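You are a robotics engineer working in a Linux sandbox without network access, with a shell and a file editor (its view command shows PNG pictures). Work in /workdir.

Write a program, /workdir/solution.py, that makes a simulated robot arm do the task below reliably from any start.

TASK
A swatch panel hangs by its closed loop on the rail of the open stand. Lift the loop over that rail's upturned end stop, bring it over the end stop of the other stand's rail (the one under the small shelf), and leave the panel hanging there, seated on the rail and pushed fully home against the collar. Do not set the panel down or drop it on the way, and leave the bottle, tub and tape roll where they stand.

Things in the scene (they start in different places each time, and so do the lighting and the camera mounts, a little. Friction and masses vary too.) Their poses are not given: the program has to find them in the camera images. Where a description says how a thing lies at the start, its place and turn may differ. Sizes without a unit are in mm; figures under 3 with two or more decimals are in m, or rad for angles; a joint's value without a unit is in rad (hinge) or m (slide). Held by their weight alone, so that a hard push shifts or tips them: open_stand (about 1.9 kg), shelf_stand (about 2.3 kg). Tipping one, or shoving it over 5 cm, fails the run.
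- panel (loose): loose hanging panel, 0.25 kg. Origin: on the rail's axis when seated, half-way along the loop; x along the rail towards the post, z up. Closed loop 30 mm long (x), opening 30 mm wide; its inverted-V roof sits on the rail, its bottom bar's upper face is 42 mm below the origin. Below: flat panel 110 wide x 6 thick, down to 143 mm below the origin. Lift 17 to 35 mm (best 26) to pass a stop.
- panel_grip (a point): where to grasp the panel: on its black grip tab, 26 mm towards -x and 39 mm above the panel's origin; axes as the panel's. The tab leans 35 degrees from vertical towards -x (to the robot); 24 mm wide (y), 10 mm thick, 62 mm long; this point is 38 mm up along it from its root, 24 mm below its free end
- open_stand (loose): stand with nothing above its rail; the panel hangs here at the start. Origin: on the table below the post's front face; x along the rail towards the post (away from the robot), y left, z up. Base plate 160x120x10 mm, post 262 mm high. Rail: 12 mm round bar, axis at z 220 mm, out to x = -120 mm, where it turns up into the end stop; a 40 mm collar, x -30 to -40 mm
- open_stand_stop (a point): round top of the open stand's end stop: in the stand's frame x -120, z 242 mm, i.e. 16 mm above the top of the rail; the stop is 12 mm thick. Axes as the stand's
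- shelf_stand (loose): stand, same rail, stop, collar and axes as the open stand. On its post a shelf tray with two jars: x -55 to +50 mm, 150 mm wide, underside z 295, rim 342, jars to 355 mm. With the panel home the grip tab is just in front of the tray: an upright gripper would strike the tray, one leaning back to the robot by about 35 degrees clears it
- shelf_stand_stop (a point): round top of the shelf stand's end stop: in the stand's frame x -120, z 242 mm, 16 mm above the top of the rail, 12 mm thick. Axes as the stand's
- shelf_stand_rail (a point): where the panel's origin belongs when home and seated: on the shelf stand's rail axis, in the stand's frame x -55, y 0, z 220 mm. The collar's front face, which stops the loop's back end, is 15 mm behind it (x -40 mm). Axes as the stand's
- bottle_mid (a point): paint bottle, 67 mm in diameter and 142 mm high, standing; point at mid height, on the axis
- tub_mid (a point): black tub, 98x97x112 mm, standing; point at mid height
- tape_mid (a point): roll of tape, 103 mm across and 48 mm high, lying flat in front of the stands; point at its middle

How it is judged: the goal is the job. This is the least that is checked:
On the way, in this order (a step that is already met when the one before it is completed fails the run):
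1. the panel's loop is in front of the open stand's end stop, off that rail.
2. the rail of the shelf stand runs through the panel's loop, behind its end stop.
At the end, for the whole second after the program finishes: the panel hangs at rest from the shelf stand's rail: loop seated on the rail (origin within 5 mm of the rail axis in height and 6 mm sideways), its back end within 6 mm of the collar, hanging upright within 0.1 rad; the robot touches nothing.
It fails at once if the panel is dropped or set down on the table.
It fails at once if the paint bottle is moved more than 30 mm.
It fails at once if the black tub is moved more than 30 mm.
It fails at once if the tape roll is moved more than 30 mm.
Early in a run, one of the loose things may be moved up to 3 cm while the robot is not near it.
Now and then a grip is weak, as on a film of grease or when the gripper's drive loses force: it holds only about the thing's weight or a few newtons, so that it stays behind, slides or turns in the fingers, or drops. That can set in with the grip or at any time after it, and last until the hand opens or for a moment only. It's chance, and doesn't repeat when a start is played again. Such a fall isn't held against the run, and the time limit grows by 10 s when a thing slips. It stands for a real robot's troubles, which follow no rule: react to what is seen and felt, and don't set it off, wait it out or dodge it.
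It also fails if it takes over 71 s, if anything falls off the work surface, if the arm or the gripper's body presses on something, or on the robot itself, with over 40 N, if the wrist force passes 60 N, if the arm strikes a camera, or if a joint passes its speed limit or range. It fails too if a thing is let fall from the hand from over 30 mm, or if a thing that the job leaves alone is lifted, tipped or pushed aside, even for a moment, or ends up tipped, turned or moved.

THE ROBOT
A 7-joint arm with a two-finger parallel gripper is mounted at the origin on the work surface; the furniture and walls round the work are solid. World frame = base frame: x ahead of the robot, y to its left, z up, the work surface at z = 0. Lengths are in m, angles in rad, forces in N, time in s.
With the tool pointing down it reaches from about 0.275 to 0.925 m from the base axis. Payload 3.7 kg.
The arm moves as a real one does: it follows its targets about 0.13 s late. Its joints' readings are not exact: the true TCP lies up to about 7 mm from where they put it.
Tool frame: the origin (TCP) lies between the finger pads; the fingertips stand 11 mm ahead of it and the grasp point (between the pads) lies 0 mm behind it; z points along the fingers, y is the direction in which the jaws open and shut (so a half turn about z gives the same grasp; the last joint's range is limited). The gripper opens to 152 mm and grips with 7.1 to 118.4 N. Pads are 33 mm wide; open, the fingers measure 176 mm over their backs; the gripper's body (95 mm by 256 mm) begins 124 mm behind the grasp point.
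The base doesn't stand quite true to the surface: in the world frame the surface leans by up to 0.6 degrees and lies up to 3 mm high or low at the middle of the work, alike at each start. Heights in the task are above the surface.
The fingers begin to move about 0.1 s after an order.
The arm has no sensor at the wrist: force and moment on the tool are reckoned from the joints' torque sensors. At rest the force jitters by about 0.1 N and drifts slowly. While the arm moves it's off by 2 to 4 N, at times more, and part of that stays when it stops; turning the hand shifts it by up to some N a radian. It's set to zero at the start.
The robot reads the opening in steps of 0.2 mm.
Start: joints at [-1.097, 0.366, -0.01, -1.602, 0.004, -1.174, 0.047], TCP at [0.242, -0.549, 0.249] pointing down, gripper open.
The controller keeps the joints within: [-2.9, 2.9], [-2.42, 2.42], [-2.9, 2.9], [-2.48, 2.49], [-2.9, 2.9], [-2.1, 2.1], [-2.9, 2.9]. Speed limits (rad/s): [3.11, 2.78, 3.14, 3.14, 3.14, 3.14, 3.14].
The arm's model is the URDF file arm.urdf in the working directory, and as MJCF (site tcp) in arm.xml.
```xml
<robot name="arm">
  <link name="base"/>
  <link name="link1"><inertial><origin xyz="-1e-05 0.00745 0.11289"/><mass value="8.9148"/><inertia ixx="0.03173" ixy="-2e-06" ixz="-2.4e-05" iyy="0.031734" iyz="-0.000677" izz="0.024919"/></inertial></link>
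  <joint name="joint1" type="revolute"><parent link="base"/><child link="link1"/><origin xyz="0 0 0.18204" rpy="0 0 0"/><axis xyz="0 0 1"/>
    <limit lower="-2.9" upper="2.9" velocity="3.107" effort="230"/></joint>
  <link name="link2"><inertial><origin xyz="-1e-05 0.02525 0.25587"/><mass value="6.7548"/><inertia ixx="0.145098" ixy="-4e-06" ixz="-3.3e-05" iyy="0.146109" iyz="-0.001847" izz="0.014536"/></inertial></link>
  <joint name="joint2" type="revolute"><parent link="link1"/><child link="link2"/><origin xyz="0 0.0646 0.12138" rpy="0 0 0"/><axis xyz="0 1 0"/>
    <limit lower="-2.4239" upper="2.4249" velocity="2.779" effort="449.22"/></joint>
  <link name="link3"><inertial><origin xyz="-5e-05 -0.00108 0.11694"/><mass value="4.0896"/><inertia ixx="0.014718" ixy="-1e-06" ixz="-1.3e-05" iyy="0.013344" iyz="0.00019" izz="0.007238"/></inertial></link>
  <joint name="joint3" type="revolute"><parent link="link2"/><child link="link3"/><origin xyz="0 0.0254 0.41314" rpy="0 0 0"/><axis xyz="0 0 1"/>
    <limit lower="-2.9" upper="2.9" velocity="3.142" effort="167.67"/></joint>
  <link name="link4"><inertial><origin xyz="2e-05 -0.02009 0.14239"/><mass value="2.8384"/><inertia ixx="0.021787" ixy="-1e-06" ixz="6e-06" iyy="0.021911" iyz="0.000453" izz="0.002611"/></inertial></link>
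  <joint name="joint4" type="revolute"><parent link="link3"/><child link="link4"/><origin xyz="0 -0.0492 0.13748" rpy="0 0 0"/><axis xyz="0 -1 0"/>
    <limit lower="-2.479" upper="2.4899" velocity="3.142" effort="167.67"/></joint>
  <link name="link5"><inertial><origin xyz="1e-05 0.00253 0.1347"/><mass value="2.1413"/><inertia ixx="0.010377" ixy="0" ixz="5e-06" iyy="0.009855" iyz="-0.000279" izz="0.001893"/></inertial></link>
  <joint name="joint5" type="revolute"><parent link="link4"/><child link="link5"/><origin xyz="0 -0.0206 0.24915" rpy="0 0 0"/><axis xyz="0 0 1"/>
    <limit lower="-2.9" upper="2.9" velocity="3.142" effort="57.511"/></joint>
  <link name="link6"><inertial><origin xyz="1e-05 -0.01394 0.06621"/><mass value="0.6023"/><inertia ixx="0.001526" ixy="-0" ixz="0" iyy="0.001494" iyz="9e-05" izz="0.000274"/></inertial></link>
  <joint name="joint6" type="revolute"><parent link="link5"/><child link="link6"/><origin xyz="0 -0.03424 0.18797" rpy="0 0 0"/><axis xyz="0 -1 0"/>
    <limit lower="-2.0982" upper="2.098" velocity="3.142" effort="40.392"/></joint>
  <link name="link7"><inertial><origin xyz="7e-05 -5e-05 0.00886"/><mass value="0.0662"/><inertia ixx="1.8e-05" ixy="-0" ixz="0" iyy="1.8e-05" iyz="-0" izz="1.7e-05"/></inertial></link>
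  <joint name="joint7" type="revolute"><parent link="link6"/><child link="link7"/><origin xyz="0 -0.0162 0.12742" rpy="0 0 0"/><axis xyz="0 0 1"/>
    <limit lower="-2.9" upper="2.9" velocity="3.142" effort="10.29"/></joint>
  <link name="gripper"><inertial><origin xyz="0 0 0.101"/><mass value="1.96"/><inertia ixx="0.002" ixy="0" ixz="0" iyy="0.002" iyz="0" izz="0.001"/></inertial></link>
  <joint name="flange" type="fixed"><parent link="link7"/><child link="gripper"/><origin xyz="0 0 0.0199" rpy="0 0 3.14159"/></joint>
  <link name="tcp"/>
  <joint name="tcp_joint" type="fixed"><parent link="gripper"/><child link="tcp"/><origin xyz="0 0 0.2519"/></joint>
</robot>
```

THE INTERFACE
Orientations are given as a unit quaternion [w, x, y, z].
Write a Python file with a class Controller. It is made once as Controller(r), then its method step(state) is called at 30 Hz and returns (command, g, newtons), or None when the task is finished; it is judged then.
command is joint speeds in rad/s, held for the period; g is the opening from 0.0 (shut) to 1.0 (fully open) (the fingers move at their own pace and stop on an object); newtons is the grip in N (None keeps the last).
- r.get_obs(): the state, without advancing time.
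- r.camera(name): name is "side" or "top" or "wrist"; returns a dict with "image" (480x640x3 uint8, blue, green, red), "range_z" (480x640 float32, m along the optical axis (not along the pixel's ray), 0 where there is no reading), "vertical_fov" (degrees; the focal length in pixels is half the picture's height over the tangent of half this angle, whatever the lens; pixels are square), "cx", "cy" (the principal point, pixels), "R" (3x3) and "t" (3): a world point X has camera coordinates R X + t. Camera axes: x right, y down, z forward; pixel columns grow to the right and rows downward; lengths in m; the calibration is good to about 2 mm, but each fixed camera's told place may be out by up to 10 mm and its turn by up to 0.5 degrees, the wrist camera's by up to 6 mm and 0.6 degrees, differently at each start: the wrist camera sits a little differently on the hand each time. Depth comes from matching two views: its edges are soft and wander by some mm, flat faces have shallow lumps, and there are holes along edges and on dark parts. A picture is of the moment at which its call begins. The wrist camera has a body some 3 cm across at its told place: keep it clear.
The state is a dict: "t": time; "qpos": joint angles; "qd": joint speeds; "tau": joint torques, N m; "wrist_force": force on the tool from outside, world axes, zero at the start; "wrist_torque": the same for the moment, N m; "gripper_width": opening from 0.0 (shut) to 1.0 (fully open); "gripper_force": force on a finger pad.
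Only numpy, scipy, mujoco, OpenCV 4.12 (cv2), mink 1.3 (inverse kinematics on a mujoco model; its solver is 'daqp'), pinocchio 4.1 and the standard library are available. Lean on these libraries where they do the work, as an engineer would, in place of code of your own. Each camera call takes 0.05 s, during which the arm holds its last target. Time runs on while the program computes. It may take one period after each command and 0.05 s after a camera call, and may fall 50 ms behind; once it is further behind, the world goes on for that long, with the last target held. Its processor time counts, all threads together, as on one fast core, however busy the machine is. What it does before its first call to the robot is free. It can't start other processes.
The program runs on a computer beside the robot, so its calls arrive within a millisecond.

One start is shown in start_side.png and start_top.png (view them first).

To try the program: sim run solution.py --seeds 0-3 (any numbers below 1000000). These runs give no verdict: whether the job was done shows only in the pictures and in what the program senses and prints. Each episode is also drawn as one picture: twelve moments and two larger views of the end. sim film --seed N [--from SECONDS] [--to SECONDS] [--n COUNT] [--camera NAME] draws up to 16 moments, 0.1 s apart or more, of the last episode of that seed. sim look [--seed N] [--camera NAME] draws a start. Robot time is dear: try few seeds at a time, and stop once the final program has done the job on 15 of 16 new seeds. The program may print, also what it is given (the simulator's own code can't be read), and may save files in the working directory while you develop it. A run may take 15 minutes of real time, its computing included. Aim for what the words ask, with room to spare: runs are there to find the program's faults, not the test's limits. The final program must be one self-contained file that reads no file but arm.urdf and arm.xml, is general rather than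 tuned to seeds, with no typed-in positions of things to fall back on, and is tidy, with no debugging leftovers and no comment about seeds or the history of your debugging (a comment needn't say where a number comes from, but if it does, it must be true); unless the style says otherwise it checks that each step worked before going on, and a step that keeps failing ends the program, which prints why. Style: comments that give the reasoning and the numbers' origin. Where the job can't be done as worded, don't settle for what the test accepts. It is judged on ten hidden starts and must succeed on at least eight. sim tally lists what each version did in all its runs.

View /workdir/start_side.png

View /workdir/start_top.png

```bash
cd /workdir; ls -la; cat arm.xml; sim --help; nproc; python -V
```

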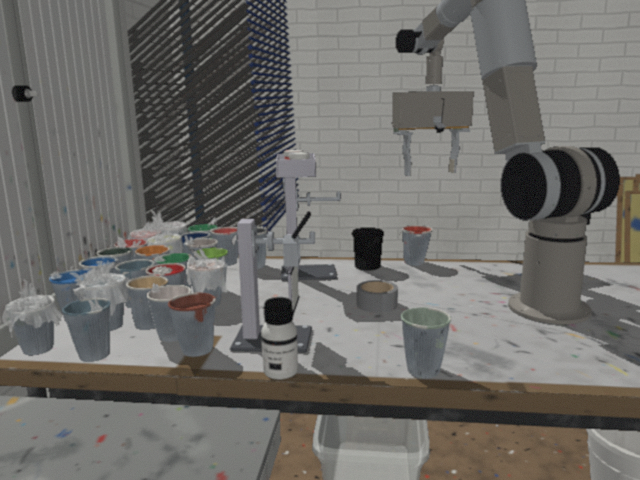

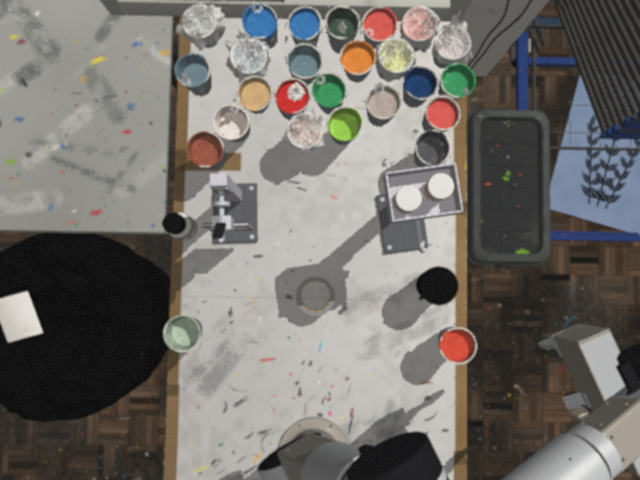

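```text
total 956
drwxr-xr-x  3 agent agent   4096 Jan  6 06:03 .
drwxr-xr-x 23 root  root    4096 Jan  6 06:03 ..
-rw-r--r--  1 agent agent   3485 Jan  1  1970 arm.urdf
-rw-r--r--  1 agent agent   2421 Jan  1  1970 arm.xml
drwxr-xr-x  2 agent agent   4096 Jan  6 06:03 pics
-rw-r--r--  1 agent agent 488865 Jan  1  1970 start_side.png
-rw-r--r--  1 agent agent 465275 Jan  1  1970 start_top.png
<mujoco model="arm">
  <compiler angle="radian" eulerseq="XYZ"/>
  <worldbody>
    <body name="link1" pos="0 0 0.18204" euler="0 0 0">
      <joint name="joint1" axis="0 0 1" range="-2.9 2.9" armature="7.8"/>
      <inertial pos="-1e-05 0.00745 0.11289" mass="8.9148" fullinertia="0.03173 0.031734 0.024919 -2e-06 -2.4e-05 -0.000677"/>
      <body name="link2" pos="0 0.0646 0.12138" euler="0 0 0">
        <joint name="joint2" axis="0 1 0" range="-2.4239 2.4249" armature="20.4"/>
        <inertial pos="-1e-05 0.02525 0.25587" mass="6.7548" fullinertia="0.145098 0.146109 0.014536 -4e-06 -3.3e-05 -0.001847"/>
        <body name="link3" pos="0 0.0254 0.41314" euler="0 0 0">
          <joint name="joint3" axis="0 0 1" range="-2.9 2.9" armature="4.38"/>
          <inertial pos="-5e-05 -0.00108 0.11694" mass="4.0896" fullinertia="0.014718 0.013344 0.007238 -1e-06 -1.3e-05 0.00019"/>
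          <body name="link4" pos="0 -0.0492 0.13748" euler="0 0 0">
            <joint name="joint4" axis="0 -1 0" range="-2.479 2.4899" armature="2.67"/>
            <inertial pos="2e-05 -0.02009 0.14239" mass="2.8384" fullinertia="0.021787 0.021911 0.002611 -1e-06 6e-06 0.000453"/>
            <body name="link5" pos="0 -0.0206 0.24915" euler="0 0 0">
              <joint name="joint5" axis="0 0 1" range="-2.9 2.9" armature="0.292"/>
              <inertial pos="1e-05 0.00253 0.1347" mass="2.1413" fullinertia="0.010377 0.009855 0.001893 0 5e-06 -0.000279"/>
              <body name="link6" pos="0 -0.03424 0.18797" euler="0 0 0">
                <joint name="joint6" axis="0 -1 0" range="-2.0982 2.098" armature="0.275"/>
                <inertial pos="1e-05 -0.01394 0.06621" mass="0.6023" fullinertia="0.001526 0.001494 0.000274 -0 0 9e-05"/>
                <body name="link7" pos="0 -0.0162 0.12742" euler="0 0 0">
                  <joint name="joint7" axis="0 0 1" range="-2.9 2.9" armature="0.0347"/>
                  <inertial pos="7e-05 -5e-05 0.00886" mass="0.0662" fullinertia="1.8e-05 1.8e-05 1.7e-05 -0 0 -0"/>
                  <body name="gripper" pos="0 0 0.0199" euler="0 0 3.14159">
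                    <inertial pos="0 0 0.101" mass="1.96" diaginertia="0.002 0.002 0.001"/>
                    <site name="tcp" pos="0 0 0.2519"/>
                  </body>
                </body>
              </body>
            </body>
          </body>
        </body>
      </body>
    </body>
  </worldbody>
</mujoco>usage: sim [-h] {run,look,film,tally} ...

positional arguments:
  {run,look,film,tally}

options:
  -h, --help            show this help message and exit
4
Python 3.13.15
```

```bash
cd /workdir; for c in run look film tally; do sim $c --help; done; ls pics; sim look --seed 1; sim look --seed 2 --camera top; sim look --seed 3 --camera wrist; ls pics; python -c "import matplotlib; print('mpl')"
```

```text
usage: sim run [-h] [--seeds SEEDS] [--film] program

positional arguments:
  program

options:
  -h, --help     show this help message and exit
  --seeds SEEDS
  --film
usage: sim look [-h] [--seed SEED] [--camera CAMERA]

options:
  -h, --help       show this help message and exit
  --seed SEED
  --camera CAMERA
usage: sim film [-h] [--seed SEED] [--from START] [--to STOP] [--n N]
                [--camera CAMERA]

options:
  -h, --help       show this help message and exit
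  --seed SEED
  --from START
  --to STOP
  --n N
  --camera CAMERA
usage: sim tally [-h] [program]

positional arguments:
  program

options:
  -h, --help  show this help message and exit
picture: /workdir/pics/look_1.png
picture: /workdir/pics/look_2.png
picture: /workdir/pics/look_3.png
look_1.png
look_2.png
look_3.png
Traceback (most recent call last):
  File "<string>", line 1, in <module>
    import matplotlib; print('mpl')
    ^^^^^^^^^^^^^^^^^
ModuleNotFoundError: No module named 'matplotlib'
```

View /workdir/pics/look_1.png

View /workdir/pics/look_2.png

View /workdir/pics/look_3.png

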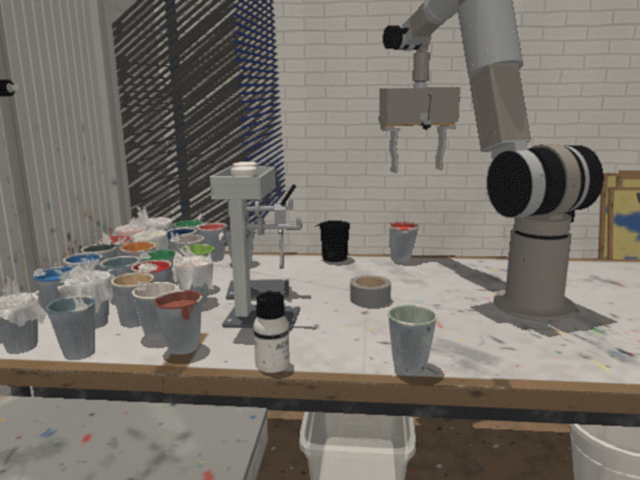

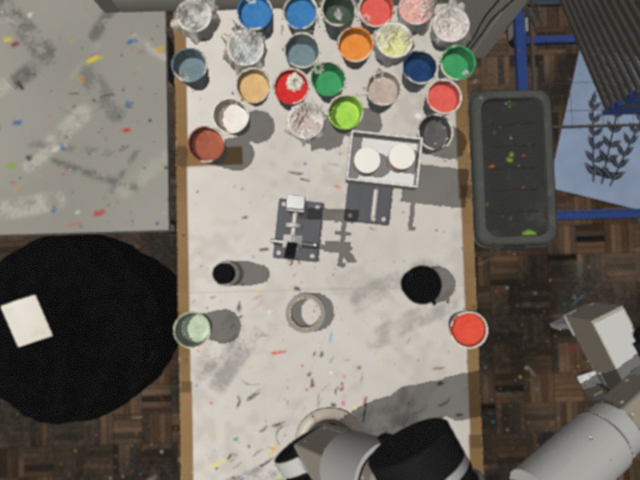

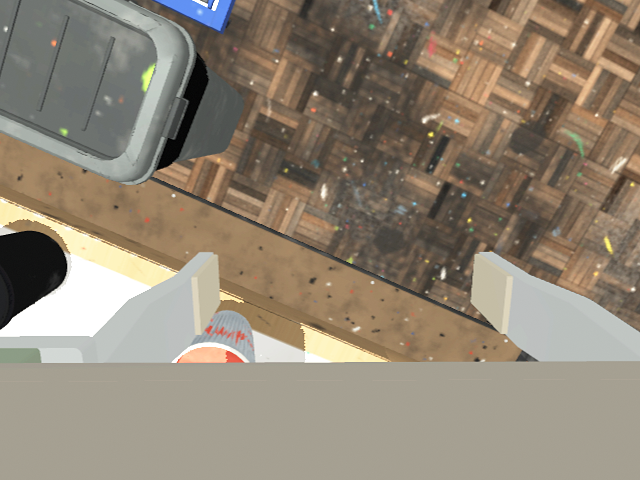

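```bash
mkdir -p /workdir/dev/data; cd /workdir; cat > dev/cap0.py <<'E'
import numpy as np, pickle, os, glob
class Controller:
    def __init__(s, r):
        s.r=r
    def step(s, st):
        d={n:s.r.camera(n) for n in ("top","side","wrist")}
        d['state']=st
        k=len(glob.glob('/workdir/dev/data/start_*.pkl'))
        import time
        pickle.dump(d,open('/workdir/dev/data/start_%d_%d.pkl'%(k,os.getpid()),'wb'))
        print(k,os.getpid(),st)
        for n in ("top","side","wrist"):
            c=d[n]; print(n,c['vertical_fov'],c['cx'],c['cy'],-np.array(c['R']).T@c['t'],np.round(c['R'],3).tolist())
        return None
E
time sim run dev/cap0.py --seeds 0-7; ls dev/data pics
```

```text
seed 0: ran (1.45 s)
  peaks (forces smoothed over 0.04 s; joint_speed as a share of its limit): {'wrist_N': 0.03, 'joint_speed': 0.0}
  printed:
    2 970 {'t': 0.0, 'qpos': array([-1.09719641,  0.36684952, -0.0099949 , -1.60257772,  0.00403077,
           -1.17371917,  0.04681085]), 'qd': array([-1.08397307e-03, -3.70429167e-04, -6.88263153e-04, -4.96504290e-05,
            2.79410238e-04,  1.66540899e-03,  4.17127205e-04]), 'tau': array([-3.28146563e-01, -6.59653971e+01, -2.39441314e+00,  2.14114561e+01,
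           -1.14756925e+00,  2.23662718e-02,  1.40045168e-02]), 'wrist_force': array([0., 0., 0.]), 'wrist_torque': array([-0.00165816, -0.00107256, -0.00249413]), 'gripper_force': 0.0, 'gripper_width': 1.0000655823714586}
    top 46.248424547556326 319.2549883418487 241.2579264068736 [0.47324047 0.01272431 1.47860717] [[-0.0, -1.0, -0.008], [-0.999, 0.001, -0.053], [0.053, 0.008, -0.999]]
    side 47.03364206065229 318.8146473748185 238.70431202772053 [0.37709095 1.27677012 0.5014571 ] [[-0.994, -0.111, -0.012], [-0.017, 0.257, -0.966], [0.11, -0.96, -0.257]]
    wrist 59.7316439535089 318.0262926093206 236.41370274051317 [ 0.28934676 -0.61667775  0.48006568] [[-0.915, -0.403, -0.002], [-0.393, 0.892, 0.224], [-0.089, 0.205, -0.975]]
seed 1: ran (1.45 s)
  peaks (forces smoothed over 0.04 s; joint_speed as a share of its limit): {'wrist_N': 0.03, 'joint_speed': 0.0}
  printed:
    3 971 {'t': 0.0, 'qpos': array([-1.09718959,  0.36685577, -0.01000441, -1.60258451,  0.0040327 ,
           -1.17370113,  0.04679737]), 'qd': array([-9.34736290e-04,  8.57883453e-06,  1.25882056e-03,  8.33227075e-04,
            4.07516100e-04,  8.90753559e-04,  7.09509269e-04]), 'tau': array([-3.26097257e-01, -6.59501483e+01, -2.38708249e+00,  2.14296081e+01,
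           -1.13398583e+00,  2.82228725e-02,  1.37657619e-02]), 'wrist_force': array([0., 0., 0.]), 'wrist_torque': array([ 0.00246123, -0.00563119,  0.00166604]), 'gripper_force': 0.0, 'gripper_width': 1.0000655823714586}
    top 46.248424547556326 319.2549883418487 241.2579264068736 [0.46807181 0.00361609 1.47085996] [[-0.019, -1.0, -0.006], [-0.999, 0.019, -0.029], [0.029, 0.006, -1.0]]
    side 47.03364206065229 318.8146473748185 238.70431202772053 [0.39477802 1.28112301 0.52518744] [[-0.996, -0.093, -0.008], [-0.018, 0.275, -0.961], [0.091, -0.957, -0.276]]
    wrist 59.7316439535089 318.0262926093206 236.41370274051317 [ 0.28934972 -0.61667694  0.48006017] [[-0.915, -0.403, -0.002], [-0.393, 0.892, 0.224], [-0.089, 0.205, -0.975]]
seed 2: ran (1.92 s, 0.47 s of it while the program computed)
  peaks (forces smoothed over 0.04 s; joint_speed as a share of its limit): {'wrist_N': 0.03, 'joint_speed': 0.0}
  printed:
    0 973 {'t': 0.0, 'qpos': array([-1.09718041,  0.366856  , -0.01000002, -1.60257835,  0.00402528,
           -1.17369566,  0.04680192]), 'qd': array([ 0.00057276,  0.00041577,  0.00076854, -0.00079366,  0.00028153,
            0.00037002,  0.00039404]), 'tau': array([-3.28421657e-01, -6.59641449e+01, -2.40987300e+00,  2.14112898e+01,
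           -1.14339168e+00,  2.34011850e-02, -2.48945187e-03]), 'wrist_force': array([0., 0., 0.]), 'wrist_torque': array([ 0.00061985,  0.00323381, -0.00176126]), 'gripper_force': 0.0, 'gripper_width': 1.0000655823714586}
    top 46.248424547556326 319.2549883418487 241.2579264068736 [ 0.45784072 -0.00613444  1.50410478] [[-0.03, -0.999, -0.015], [-0.998, 0.031, -0.052], [0.053, 0.013, -0.999]]
    side 47.03364206065229 318.8146473748185 238.70431202772053 [0.40096491 1.2785742  0.52095961] [[-0.994, -0.109, -0.028], [-0.003, 0.27, -0.963], [0.113, -0.957, -0.269]]
    wrist 59.7316439535089 318.0262926093206 236.41370274051317 [ 0.2893626  -0.61667814  0.4800504 ] [[-0.915, -0.403, -0.002], [-0.393, 0.892, 0.224], [-0.089, 0.205, -0.975]]
seed 3: ran (1.45 s)
  peaks (forces smoothed over 0.04 s; joint_speed as a share of its limit): {'wrist_N': 0.03, 'joint_speed': 0.0}
  printed:
    1 975 {'t': 0.0, 'qpos': array([-1.09718703,  0.36685478, -0.01000683, -1.60257913,  0.00404187,
           -1.17370472,  0.04680407]), 'qd': array([ 4.00461857e-05,  6.17183862e-04, -4.44601528e-05, -5.56047476e-04,
           -2.12904053e-04, -5.04859854e-04,  2.60953415e-04]), 'tau': array([-3.12940169e-01, -6.59576332e+01, -2.40191178e+00,  2.13973638e+01,
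           -1.14378812e+00,  3.22519607e-02,  1.69482479e-02]), 'wrist_force': array([0., 0., 0.]), 'wrist_torque': array([-0.00163806, -0.0022772 , -0.00348223]), 'gripper_force': 0.0, 'gripper_width': 1.0000655823714586}
    top 46.248424547556326 319.2549883418487 241.2579264068736 [ 0.4726273  -0.00625582  1.4981807 ] [[-0.012, -1.0, -0.01], [-0.999, 0.013, -0.036], [0.036, 0.01, -0.999]]
    side 47.03364206065229 318.8146473748185 238.70431202772053 [0.37661077 1.27792811 0.51834149] [[-0.991, -0.13, 0.024], [-0.058, 0.264, -0.963], [0.119, -0.956, -0.27]]
    wrist 59.7316439535089 318.0262926093206 236.41370274051317 [ 0.28935222 -0.61667877  0.48006286] [[-0.915, -0.403, -0.002], [-0.393, 0.892, 0.224], [-0.089, 0.205, -0.975]]
seed 4: ran (1.45 s)
  peaks (forces smoothed over 0.04 s; joint_speed as a share of its limit): {'wrist_N': 0.03, 'joint_speed': 0.0}
  printed:
    4 1003 {'t': 0.0, 'qpos': array([-1.09718798,  0.36685606, -0.01000195, -1.60257366,  0.00403412,
           -1.17370519,  0.04678927]), 'qd': array([-3.58492198e-04, -4.00963772e-04, -3.11585954e-04,  1.91039239e-04,
            1.78508128e-04, -8.83352015e-05,  2.58307347e-04]), 'tau': array([-3.22949367e-01, -6.59764859e+01, -2.40748418e+00,  2.14140862e+01,
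           -1.15072498e+00,  4.34758962e-02, -6.18346740e-03]), 'wrist_force': array([0., 0., 0.]), 'wrist_torque': array([ 0.00646795, -0.00464555,  0.00694584]), 'gripper_force': 0.0, 'gripper_width': 1.0000655823714586}
    top 46.248424547556326 319.2549883418487 241.2579264068736 [4.71083655e-01 1.29059529e-03 1.46568821e+00] [[-0.036, -0.999, -0.003], [-0.998, 0.036, -0.055], [0.055, 0.001, -0.998]]
    side 47.03364206065229 318.8146473748185 238.70431202772053 [0.38361013 1.28100988 0.52585691] [[-0.991, -0.131, 0.027], [-0.06, 0.259, -0.964], [0.119, -0.957, -0.264]]
    wrist 59.7316439535089 318.0262926093206 236.41370274051317 [ 0.28934631 -0.6166757   0.48006021] [[-0.915, -0.403, -0.002], [-0.393, 0.892, 0.224], [-0.089, 0.205, -0.975]]
seed 5: ran (1.67 s, 0.23 s of it while the program computed)
  peaks (forces smoothed over 0.04 s; joint_speed as a share of its limit): {'wrist_N': 0.03, 'joint_speed': 0.0}
  printed:
    5 1006 {'t': 0.0, 'qpos': array([-1.09718651,  0.36684883, -0.01000372, -1.60258953,  0.00403541,
           -1.17371376,  0.04678721]), 'qd': array([-5.63988062e-04, -8.52413977e-04,  4.67280038e-04, -6.55595995e-05,
            2.36941627e-04, -1.17105308e-03, -3.33394355e-04]), 'tau': array([-3.16589138e-01, -6.59801895e+01, -2.39350843e+00,  2.13903449e+01,
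           -1.15347666e+00,  1.96141747e-02,  2.02273142e-02]), 'wrist_force': array([0., 0., 0.]), 'wrist_torque': array([-0.00054662,  0.00146312,  0.00234539]), 'gripper_force': 0.0, 'gripper_width': 1.0000655823714586}
    top 46.248424547556326 319.2549883418487 241.2579264068736 [4.46750463e-01 4.57227932e-04 1.49685821e+00] [[-0.023, -1.0, -0.007], [-0.998, 0.023, -0.062], [0.062, 0.005, -0.998]]
    side 47.03364206065229 318.8146473748185 238.70431202772053 [0.40353665 1.27064926 0.5131907 ] [[-0.996, -0.09, -0.023], [-0.002, 0.274, -0.962], [0.093, -0.957, -0.273]]
    wrist 59.7316439535089 318.0262926093206 236.41370274051317 [ 0.28936141 -0.61667881  0.48005411] [[-0.915, -0.403, -0.002], [-0.393, 0.892, 0.224], [-0.089, 0.205, -0.975]]
seed 6: ran (1.45 s)
  peaks (forces smoothed over 0.04 s; joint_speed as a share of its limit): {'wrist_N': 0.03, 'joint_speed': 0.0}
  printed:
    7 1014 {'t': 0.0, 'qpos': array([-1.09719702,  0.36684771, -0.01000397, -1.60258205,  0.00402301,
           -1.17369684,  0.046799  ]), 'qd': array([ 3.85570509e-06, -4.80856819e-04, -1.68731447e-04,  2.66526789e-04,
           -5.18884243e-06, -1.50686342e-04,  3.54954998e-04]), 'tau': array([-3.10017659e-01, -6.59509385e+01, -2.39376237e+00,  2.14141916e+01,
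           -1.16021471e+00,  3.12175074e-02,  3.11935961e-03]), 'wrist_force': array([0., 0., 0.]), 'wrist_torque': array([0.00284553, 0.00103552, 0.00131978]), 'gripper_force': 0.0, 'gripper_width': 1.0000655823714586}
    top 46.248424547556326 319.2549883418487 241.2579264068736 [ 0.45276071 -0.0173025   1.50045252] [[0.025, -1.0, -0.011], [-0.998, -0.025, -0.05], [0.05, 0.012, -0.999]]
    side 47.03364206065229 318.8146473748185 238.70431202772053 [0.37828953 1.2752061  0.52881386] [[-0.994, -0.113, -0.005], [-0.027, 0.28, -0.96], [0.11, -0.953, -0.281]]
    wrist 59.7316439535089 318.0262926093206 236.41370274051317 [ 0.28934989 -0.61667755  0.48006177] [[-0.915, -0.403, -0.002], [-0.393, 0.892, 0.224], [-0.089, 0.205, -0.975]]
seed 7: ran (1.93 s, 0.48 s of it while the program computed)
  peaks (forces smoothed over 0.04 s; joint_speed as a share of its limit): {'wrist_N': 0.03, 'joint_speed': 0.0}
  printed:
    6 1016 {'t': 0.0, 'qpos': array([-1.09719452,  0.36685629, -0.01000542, -1.60259215,  0.00403417,
           -1.17371155,  0.04679865]), 'qd': array([-1.72245136e-05,  1.41815539e-04,  9.94440087e-04, -6.34534774e-04,
            1.63168704e-04,  5.15358092e-04, -1.23865097e-04]), 'tau': array([-2.96857575e-01, -6.59747185e+01, -2.41912345e+00,  2.14283027e+01,
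           -1.15184616e+00,  5.97227704e-03,  1.51252700e-02]), 'wrist_force': array([0., 0., 0.]), 'wrist_torque': array([-0.00347347,  0.00232613,  0.00630163]), 'gripper_force': 0.0, 'gripper_width': 1.0000655823714586}
    top 46.248424547556326 319.2549883418487 241.2579264068736 [0.46838679 0.01044851 1.46868103] [[-0.014, -1.0, 0.017], [-0.999, 0.013, -0.038], [0.038, -0.018, -0.999]]
    side 47.03364206065229 318.8146473748185 238.70431202772053 [0.3779125  1.26001429 0.49799752] [[-0.992, -0.126, 0.02], [-0.051, 0.247, -0.968], [0.117, -0.961, -0.251]]
    wrist 59.7316439535089 318.0262926093206 236.41370274051317 [ 0.28934858 -0.61667604  0.48005943] [[-0.915, -0.403, -0.002], [-0.393, 0.892, 0.224], [-0.089, 0.205, -0.975]]
8 run
dev/data:
start_0_973.pkl
start_1_975.pkl
start_2_970.pkl
start_3_971.pkl
start_4_1003.pkl
start_5_1006.pkl
start_6_1016.pkl
start_7_1014.pkl

pics:
look_1.png
look_2.png
look_3.png

real	1m5.627s
user	0m0.048s
sys	0m0.011s
```

```bash
cd /workdir/dev/data; mv start_2_970.pkl s0.pkl; mv start_3_971.pkl s1.pkl; mv start_0_973.pkl s2.pkl; mv start_1_975.pkl s3.pkl; mv start_4_1003.pkl s4.pkl; mv start_5_1006.pkl s5.pkl; mv start_7_1014.pkl s6.pkl; mv start_6_1016.pkl s7.pkl
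cd ..; cat > v0.py <<'E'
import pickle, numpy as np, cv2
def cloud(c):
    z=c['range_z']; f=240/np.tan(np.radians(c['vertical_fov'])/2)
    v,u=np.mgrid[:480,:640]
    P=np.stack([(u-c['cx'])*z/f,(v-c['cy'])*z/f,z],-1)
    return (P-c['t'])@np.array(c['R']), z>0
if __name__=='__main__':
  rows=[]
  for s in range(8):
    d=pickle.load(open(f'data/s{s}.pkl','rb'))
    c=d['top']; W,ok=cloud(c)
    h=cv2.applyColorMap(np.clip(W[...,2]/0.37*255,0,255).astype(np.uint8),cv2.COLORMAP_TURBO); h[~ok]=0
    rows.append(np.hstack([c['image'][90:350,150:500],h[90:350,150:500]]))
  im=np.vstack([np.hstack(rows[i:i+2]) for i in range(0,8,2)])
  cv2.imwrite('v.png',cv2.resize(im,None,fx=1.3,fy=1.3))
  import mujoco
  m=mujoco.MjModel.from_xml_path('../arm.xml'); D=mujoco.MjData(m); D.qpos[:]=d['state']['qpos']; mujoco.mj_kinematics(m,D)
  R=D.site_xmat[0].reshape(3,3); p=D.site_xpos[0]; c=d['wrist']
  print(R,p); print('cam in tool',R.T@(-np.array(c['R']).T@c['t']-p)); print(R.T@np.array(c['R']).T)
E
python v0.py
```

View /workdir/dev/v.png

```text
[[ 4.04013209e-01 -9.14752970e-01 -5.75343412e-04]
 [-9.14751834e-01 -4.04013615e-01  1.44275418e-03]
 [-1.55221024e-03 -5.65953033e-05 -9.99998794e-01]] [ 0.24222924 -0.5483816   0.24875409]
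cam in tool [ 0.08115026 -0.01552376 -0.2314307 ]
[[-8.95607209e-04 -9.74993679e-01 -2.22230789e-01]
 [ 9.99997966e-01 -4.71577702e-04 -1.96111488e-03]
 [ 1.80727553e-03 -2.22232094e-01  9.74992118e-01]]
```

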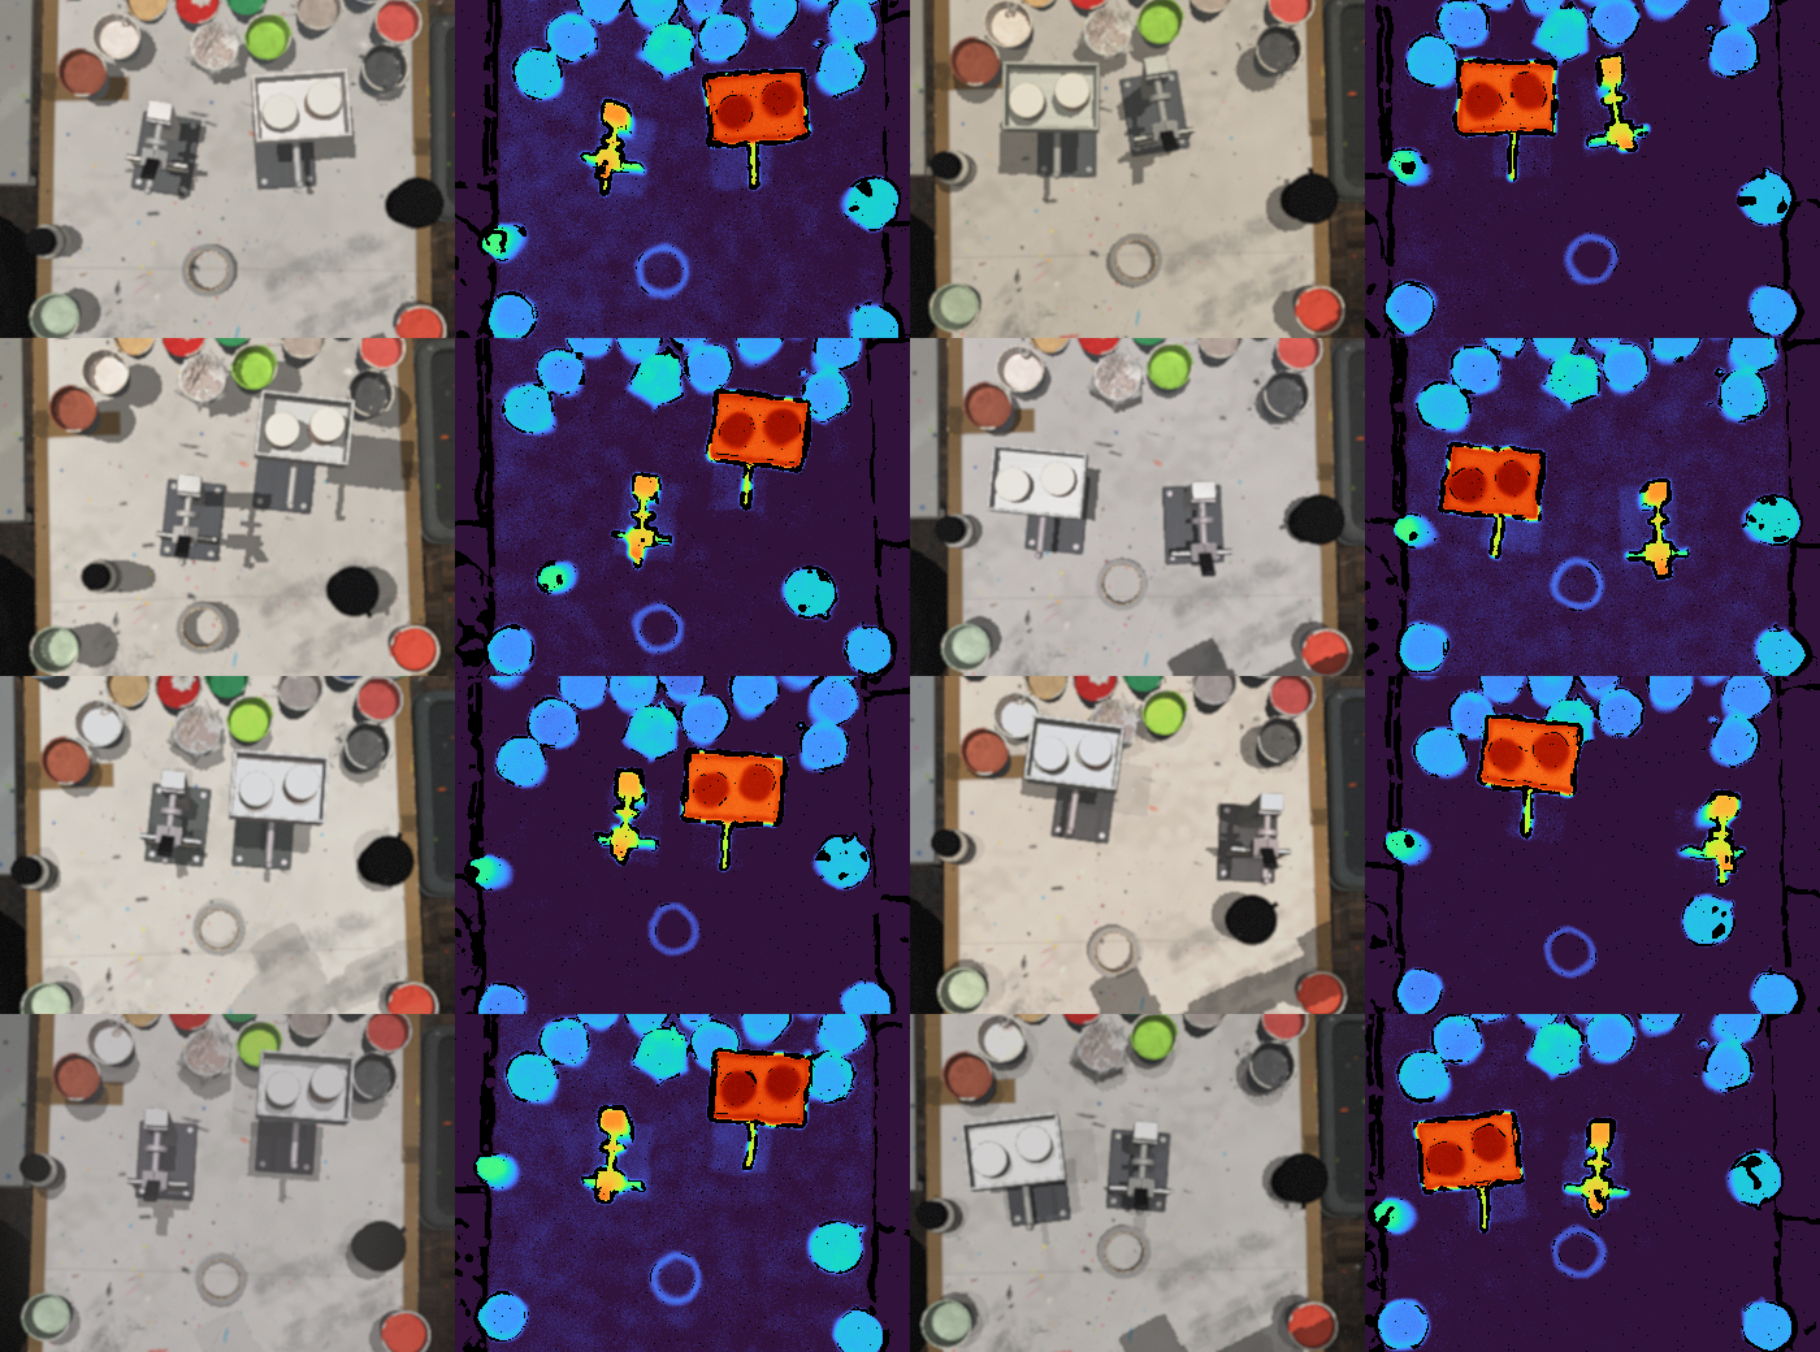

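```bash
cd /workdir; for s in $(seq 10 29); do sim look --seed $s --camera top >/dev/null; done; python - <<'E'
import cv2,numpy as np
ims=[cv2.imread(f'pics/look_{s}.png')[90:360,150:500] for s in range(10,30)]
cv2.imwrite('dev/v.png',np.vstack([np.hstack(ims[i:i+5]) for i in range(0,20,5)]))
E
```

View /workdir/dev/v.png

```bash
cd /workdir/dev; cat > ik0.py <<'E'
import numpy as np, mujoco, mink, time
from scipy.spatial.transform import Rotation as Ro
np.set_printoptions(precision=2,suppress=True,linewidth=150)
m=mujoco.MjModel.from_xml_path('../arm.xml'); cfg=mink.Configuration(m)
ft=mink.FrameTask('tcp','site',1.0,0.5,lm_damping=1e-3); pt=mink.PostureTask(m,cost=1e-2)
lim=[mink.ConfigurationLimit(m,min_distance_from_limits=0.1)]
def tool(yaw,lean,side):
    z=np.array([np.sin(lean),0,-np.cos(lean)]); x=side*np.array([np.cos(lean),0,np.sin(lean)])
    return Ro.from_euler('z',yaw).as_matrix()@np.c_[x,np.cross(z,x),z]
def ik(p,R,q0,ref,n=200):
    cfg.update(q0); ft.set_target(mink.SE3.from_rotation_and_translation(mink.SO3.from_matrix(R),np.array(p))); pt.set_target(ref)
    for i in range(n):
        v=mink.solve_ik(cfg,[ft,pt],1,'daqp',damping=1e-4,limits=lim); v*=min(1,0.2/max(1e-9,abs(v).max())); cfg.integrate_inplace(v,1)
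    J=cfg.get_frame_jacobian('tcp','site')
    return cfg.q.copy(),np.linalg.norm(ft.compute_error(cfg)),np.linalg.svd(J)[1][-1]
for ref in ([0,0,0,-2.1,0,-0.4,0],[0,0,0,-2.1,1.57,0.4,1.57],[0,0,0,-2.1,1.57,-0.4,1.57],[0,0,0,-2.1,0.8,-0.4,2.3]):
  ref=np.array(ref,float); side=1 if ref[6]==0 else -1
  print('ref',ref)
  for x in (0.42,0.65):
    for y in (-0.3,0,0.3):
      for yaw in (-0.2,0.2):
        q,e,s=ik([x,y,0.27],tool(yaw,0.611,side),ref,ref); print(x,y,yaw,q,'%.4f %.3f'%(e,s))
E
time python ik0.py
```

```text
[ WARN:0@0.157] global loadsave.cpp:275 findDecoder imread_('pics/look_24.png'): can't open/read file: check file path/integrity
Traceback (most recent call last):
  File "<stdin>", line 2, in <module>
TypeError: 'NoneType' object is not subscriptable
```

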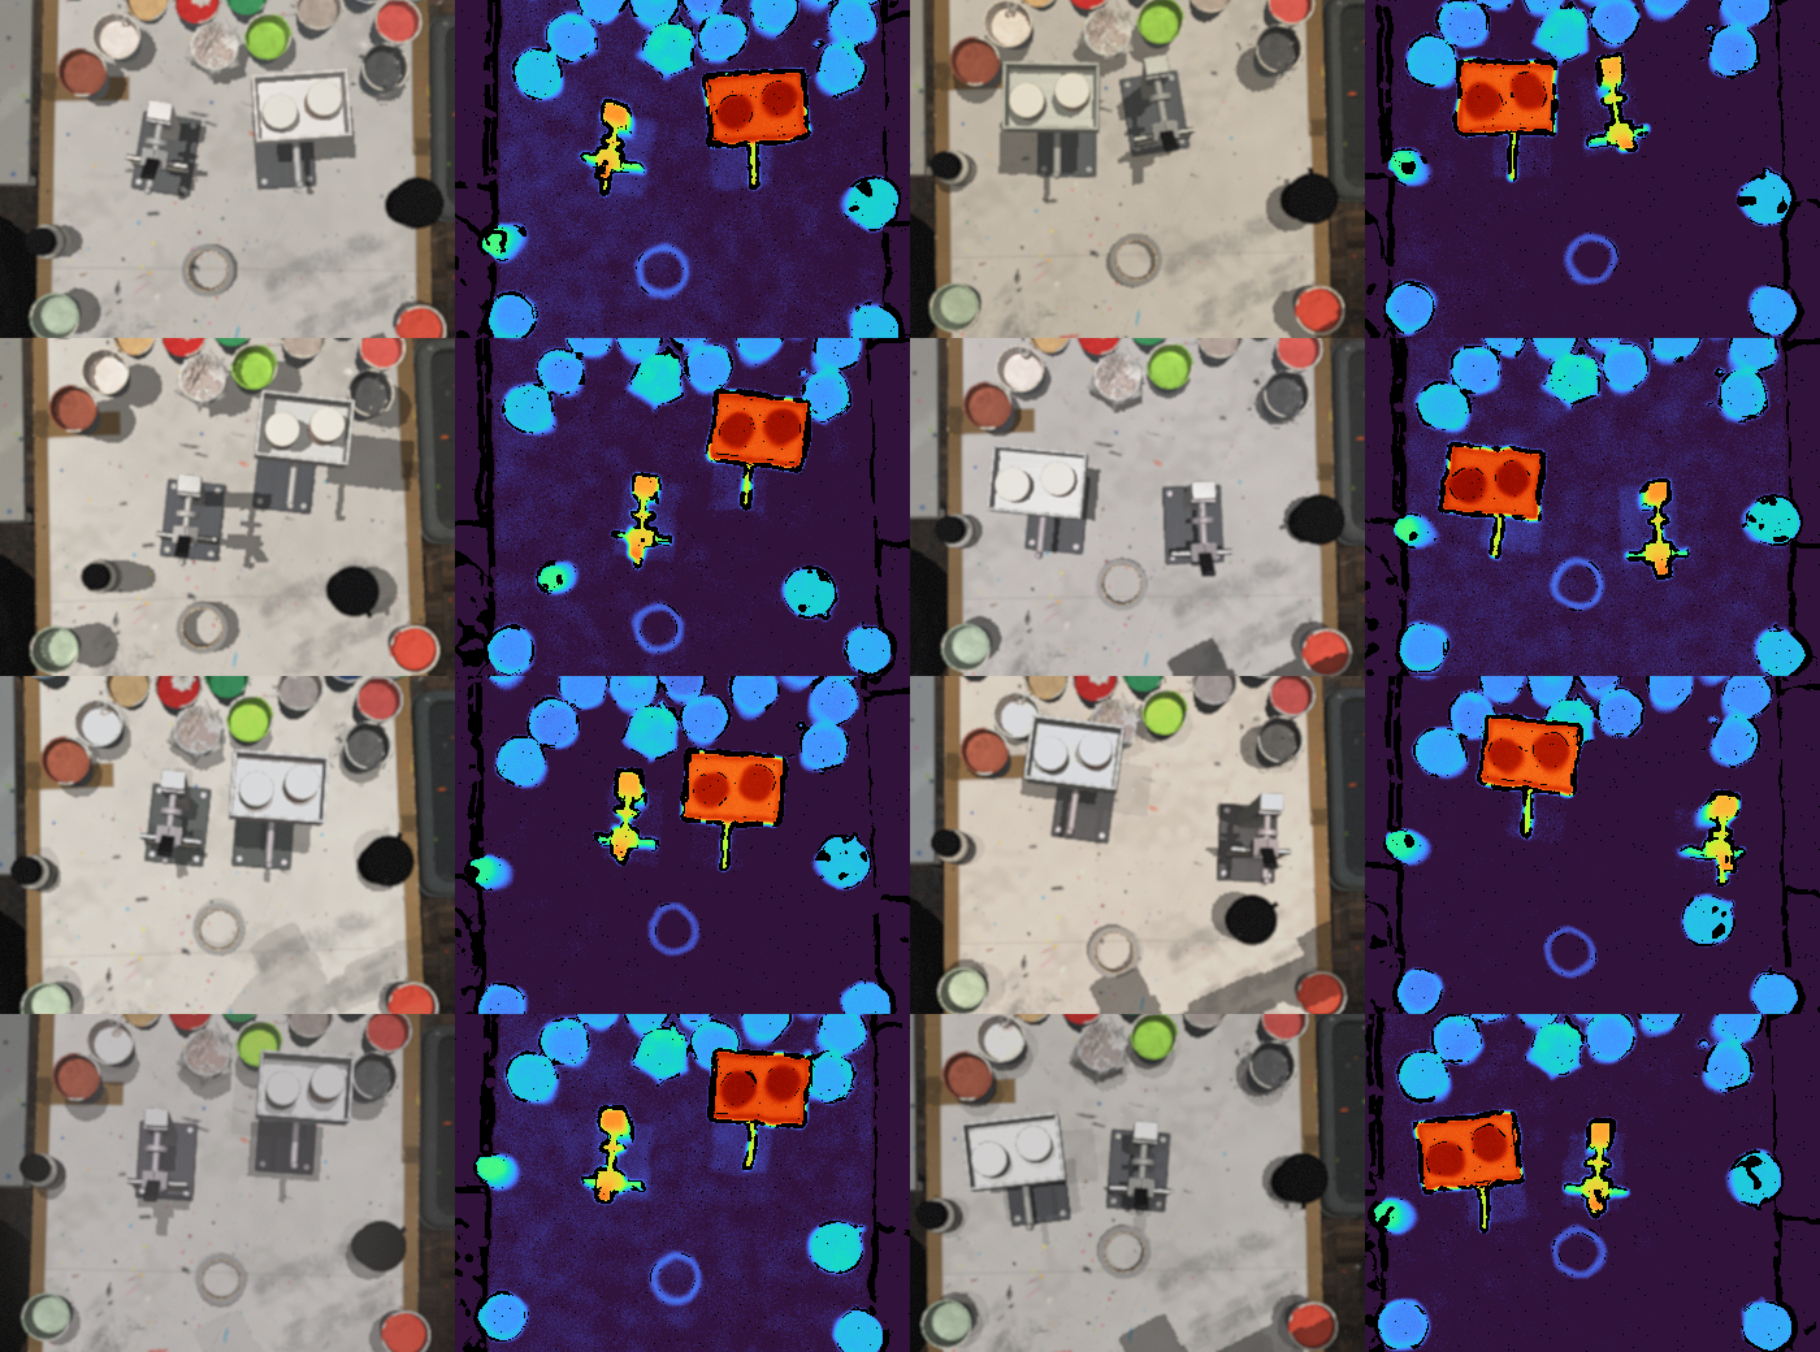

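```text
ref [ 0.   0.   0.  -2.1  0.  -0.4  0. ]
0.42 -0.3 -0.2 [-0.43 -0.   -0.4  -2.13  0.63 -0.59 -1.08] 0.0028 0.107
0.42 -0.3 0.2 [-0.78  0.12 -0.25 -2.    0.76 -0.95 -1.66] 0.0024 0.205
0.42 0 -0.2 [ 1.24 -0.31 -0.64 -2.38 -0.9  -0.78  1.37] 0.0325 0.141
0.42 0 0.2 [ 0.26 -0.3  -0.24 -2.38  0.1  -0.46 -0.27] 0.0081 0.113
0.42 0.3 -0.2 [ 0.52 -0.02  0.6  -2.3  -0.79 -0.87  1.85] 0.0026 0.174
0.42 0.3 0.2 [ 0.65 -0.12  0.29 -2.38 -0.77 -0.54  1.35] 0.0055 0.115
0.65 -0.3 -0.2 [-0.54  0.23  0.08 -1.89  0.32 -0.45 -0.52] 0.0015 0.147
0.65 -0.3 0.2 [-0.79  0.29  0.18 -1.76  0.58 -0.74 -1.19] 0.0018 0.212
0.65 0 -0.2 [ 0.41  0.18 -0.28 -2.06 -0.43 -0.36  0.72] 0.0024 0.109
0.65 0 0.2 [-0.15  0.11  0.12 -2.04  0.3  -0.41 -0.47] 0.0014 0.118
0.65 0.3 -0.2 [ 0.97  0.4  -0.34 -1.81 -0.58 -0.63  1.3 ] 0.0021 0.189
0.65 0.3 0.2 [ 0.72  0.27 -0.16 -1.94 -0.45 -0.4   0.74] 0.0022 0.134
ref [ 0.    0.    0.   -2.1   1.57  0.4   1.57]
0.42 -0.3 -0.2 [-0.33  0.02 -0.5  -2.12  0.66 -0.6   2.03] 0.0015 0.099
0.42 -0.3 0.2 [-0.61  0.16 -0.44 -1.97  0.81 -0.97  1.45] 0.0011 0.189
0.42 0 -0.2 [ 0.64 -0.26 -0.49 -2.31  2.52  0.55  0.77] 0.0024 0.134
0.42 0 0.2 [ 1.39 -0.56 -0.99 -2.23  2.29  0.75  0.64] 0.0021 0.143
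0.42 0.3 -0.2 [ 0.5   0.    0.43 -2.12  2.4   0.88  1.58] 0.0005 0.176
0.42 0.3 0.2 [ 0.56 -0.1   0.15 -2.23  2.58  0.53  0.94] 0.0021 0.119
0.65 -0.3 -0.2 [-1.79  0.5   1.67 -2.01  2.34  0.66  0.46] 0.0022 0.166
0.65 -0.3 0.2 [-0.45  0.38 -0.27 -1.68  0.79 -0.84  1.8 ] 0.0013 0.223
0.65 0 -0.2 [-0.34  0.08  0.33 -2.08  2.8   0.4   0.45] 0.0050 0.099
0.65 0 0.2 [-1.52  0.57  1.99 -2.14  2.21  0.79  0.7 ] 0.0017 0.176
0.65 0.3 -0.2 [ 0.23  0.28  0.44 -1.79  2.33  0.82  1.33] 0.0009 0.210
0.65 0.3 0.2 [-0.11  0.18  0.63 -1.96  2.56  0.5   0.72] 0.0025 0.122
ref [ 0.    0.    0.   -2.1   1.57 -0.4   1.57]
0.42 -0.3 -0.2 [-0.33  0.02 -0.51 -2.11  0.66 -0.6   2.03] 0.0016 0.098
0.42 -0.3 0.2 [-0.56  0.17 -0.5  -1.96  0.82 -0.98  1.44] 0.0007 0.185
0.42 0 -0.2 [ 1.4   0.88 -1.89 -2.23  1.31 -0.92  2.28] 0.0017 0.169
0.42 0 0.2 [-0.14 -0.31  0.01 -2.38  0.4  -0.53  2.51] 0.0131 0.132
0.42 0.3 -0.2 [ 0.5   0.    0.43 -2.12  2.4   0.88  1.57] 0.0010 0.175
0.42 0.3 0.2 [ 0.54 -0.1   0.17 -2.24  2.59  0.53  0.93] 0.0021 0.117
0.65 -0.3 -0.2 [-0.01  0.42 -0.66 -1.74  0.84 -0.62  2.2 ] 0.0016 0.170
0.65 -0.3 0.2 [-0.38  0.4  -0.37 -1.66  0.84 -0.87  1.76] 0.0009 0.226
0.65 0 -0.2 [ 0.99  0.67 -1.26 -1.83  1.   -0.61  2.63] 0.0021 0.185
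0.65 0 0.2 [ 0.47  0.28 -0.62 -1.9   0.71 -0.52  2.32] 0.0024 0.126
0.65 0.3 -0.2 [ 0.29  0.28  0.36 -1.78  2.36  0.8   1.3 ] 0.0013 0.211
0.65 0.3 0.2 [ 1.3   0.71 -1.16 -1.7   0.93 -0.62  2.75] 0.0023 0.206
ref [ 0.   0.   0.  -2.1  0.8 -0.4  2.3]
0.42 -0.3 -0.2 [-0.4   0.   -0.43 -2.12  0.65 -0.6   2.05] 0.0006 0.104
0.42 -0.3 0.2 [-0.69  0.14 -0.35 -1.98  0.78 -0.96  1.47] 0.0013 0.197
0.42 0 -0.2 [-2.11 -1.39  0.53 -2.38  1.23 -1.92  1.89] 0.0187 0.208
0.42 0 0.2 [ 0.01 -0.3  -0.08 -2.38  0.3  -0.5   2.64] 0.0103 0.123
0.42 0.3 -0.2 [ 1.32  1.7  -2.45 -1.96  1.6  -1.86  2.8 ] 0.0072 0.264
0.42 0.3 0.2 [ 1.94  0.87 -1.64 -2.03  1.1  -0.74  2.8 ] 0.0020 0.192
0.65 -0.3 -0.2 [-0.26  0.3  -0.28 -1.81  0.55 -0.51  2.42] 0.0005 0.155
0.65 -0.3 0.2 [-0.58  0.34 -0.09 -1.71  0.7  -0.79  1.86] 0.0007 0.218
0.65 0 -0.2 [ 0.97  0.57 -1.14 -1.85  0.79 -0.51  2.8 ] 0.0022 0.173
0.65 0 0.2 [ 0.09  0.15 -0.15 -1.99  0.41 -0.43  2.56] 0.0011 0.119
0.65 0.3 -0.2 [ 1.1   1.63 -2.21 -1.64  1.8  -1.65  2.8 ] 0.1047 0.279
0.65 0.3 0.2 [ 1.29  0.68 -1.12 -1.7   0.87 -0.59  2.8 ] 0.0027 0.204

real	0m2.504s
user	0m2.884s
sys	0m0.136s
```

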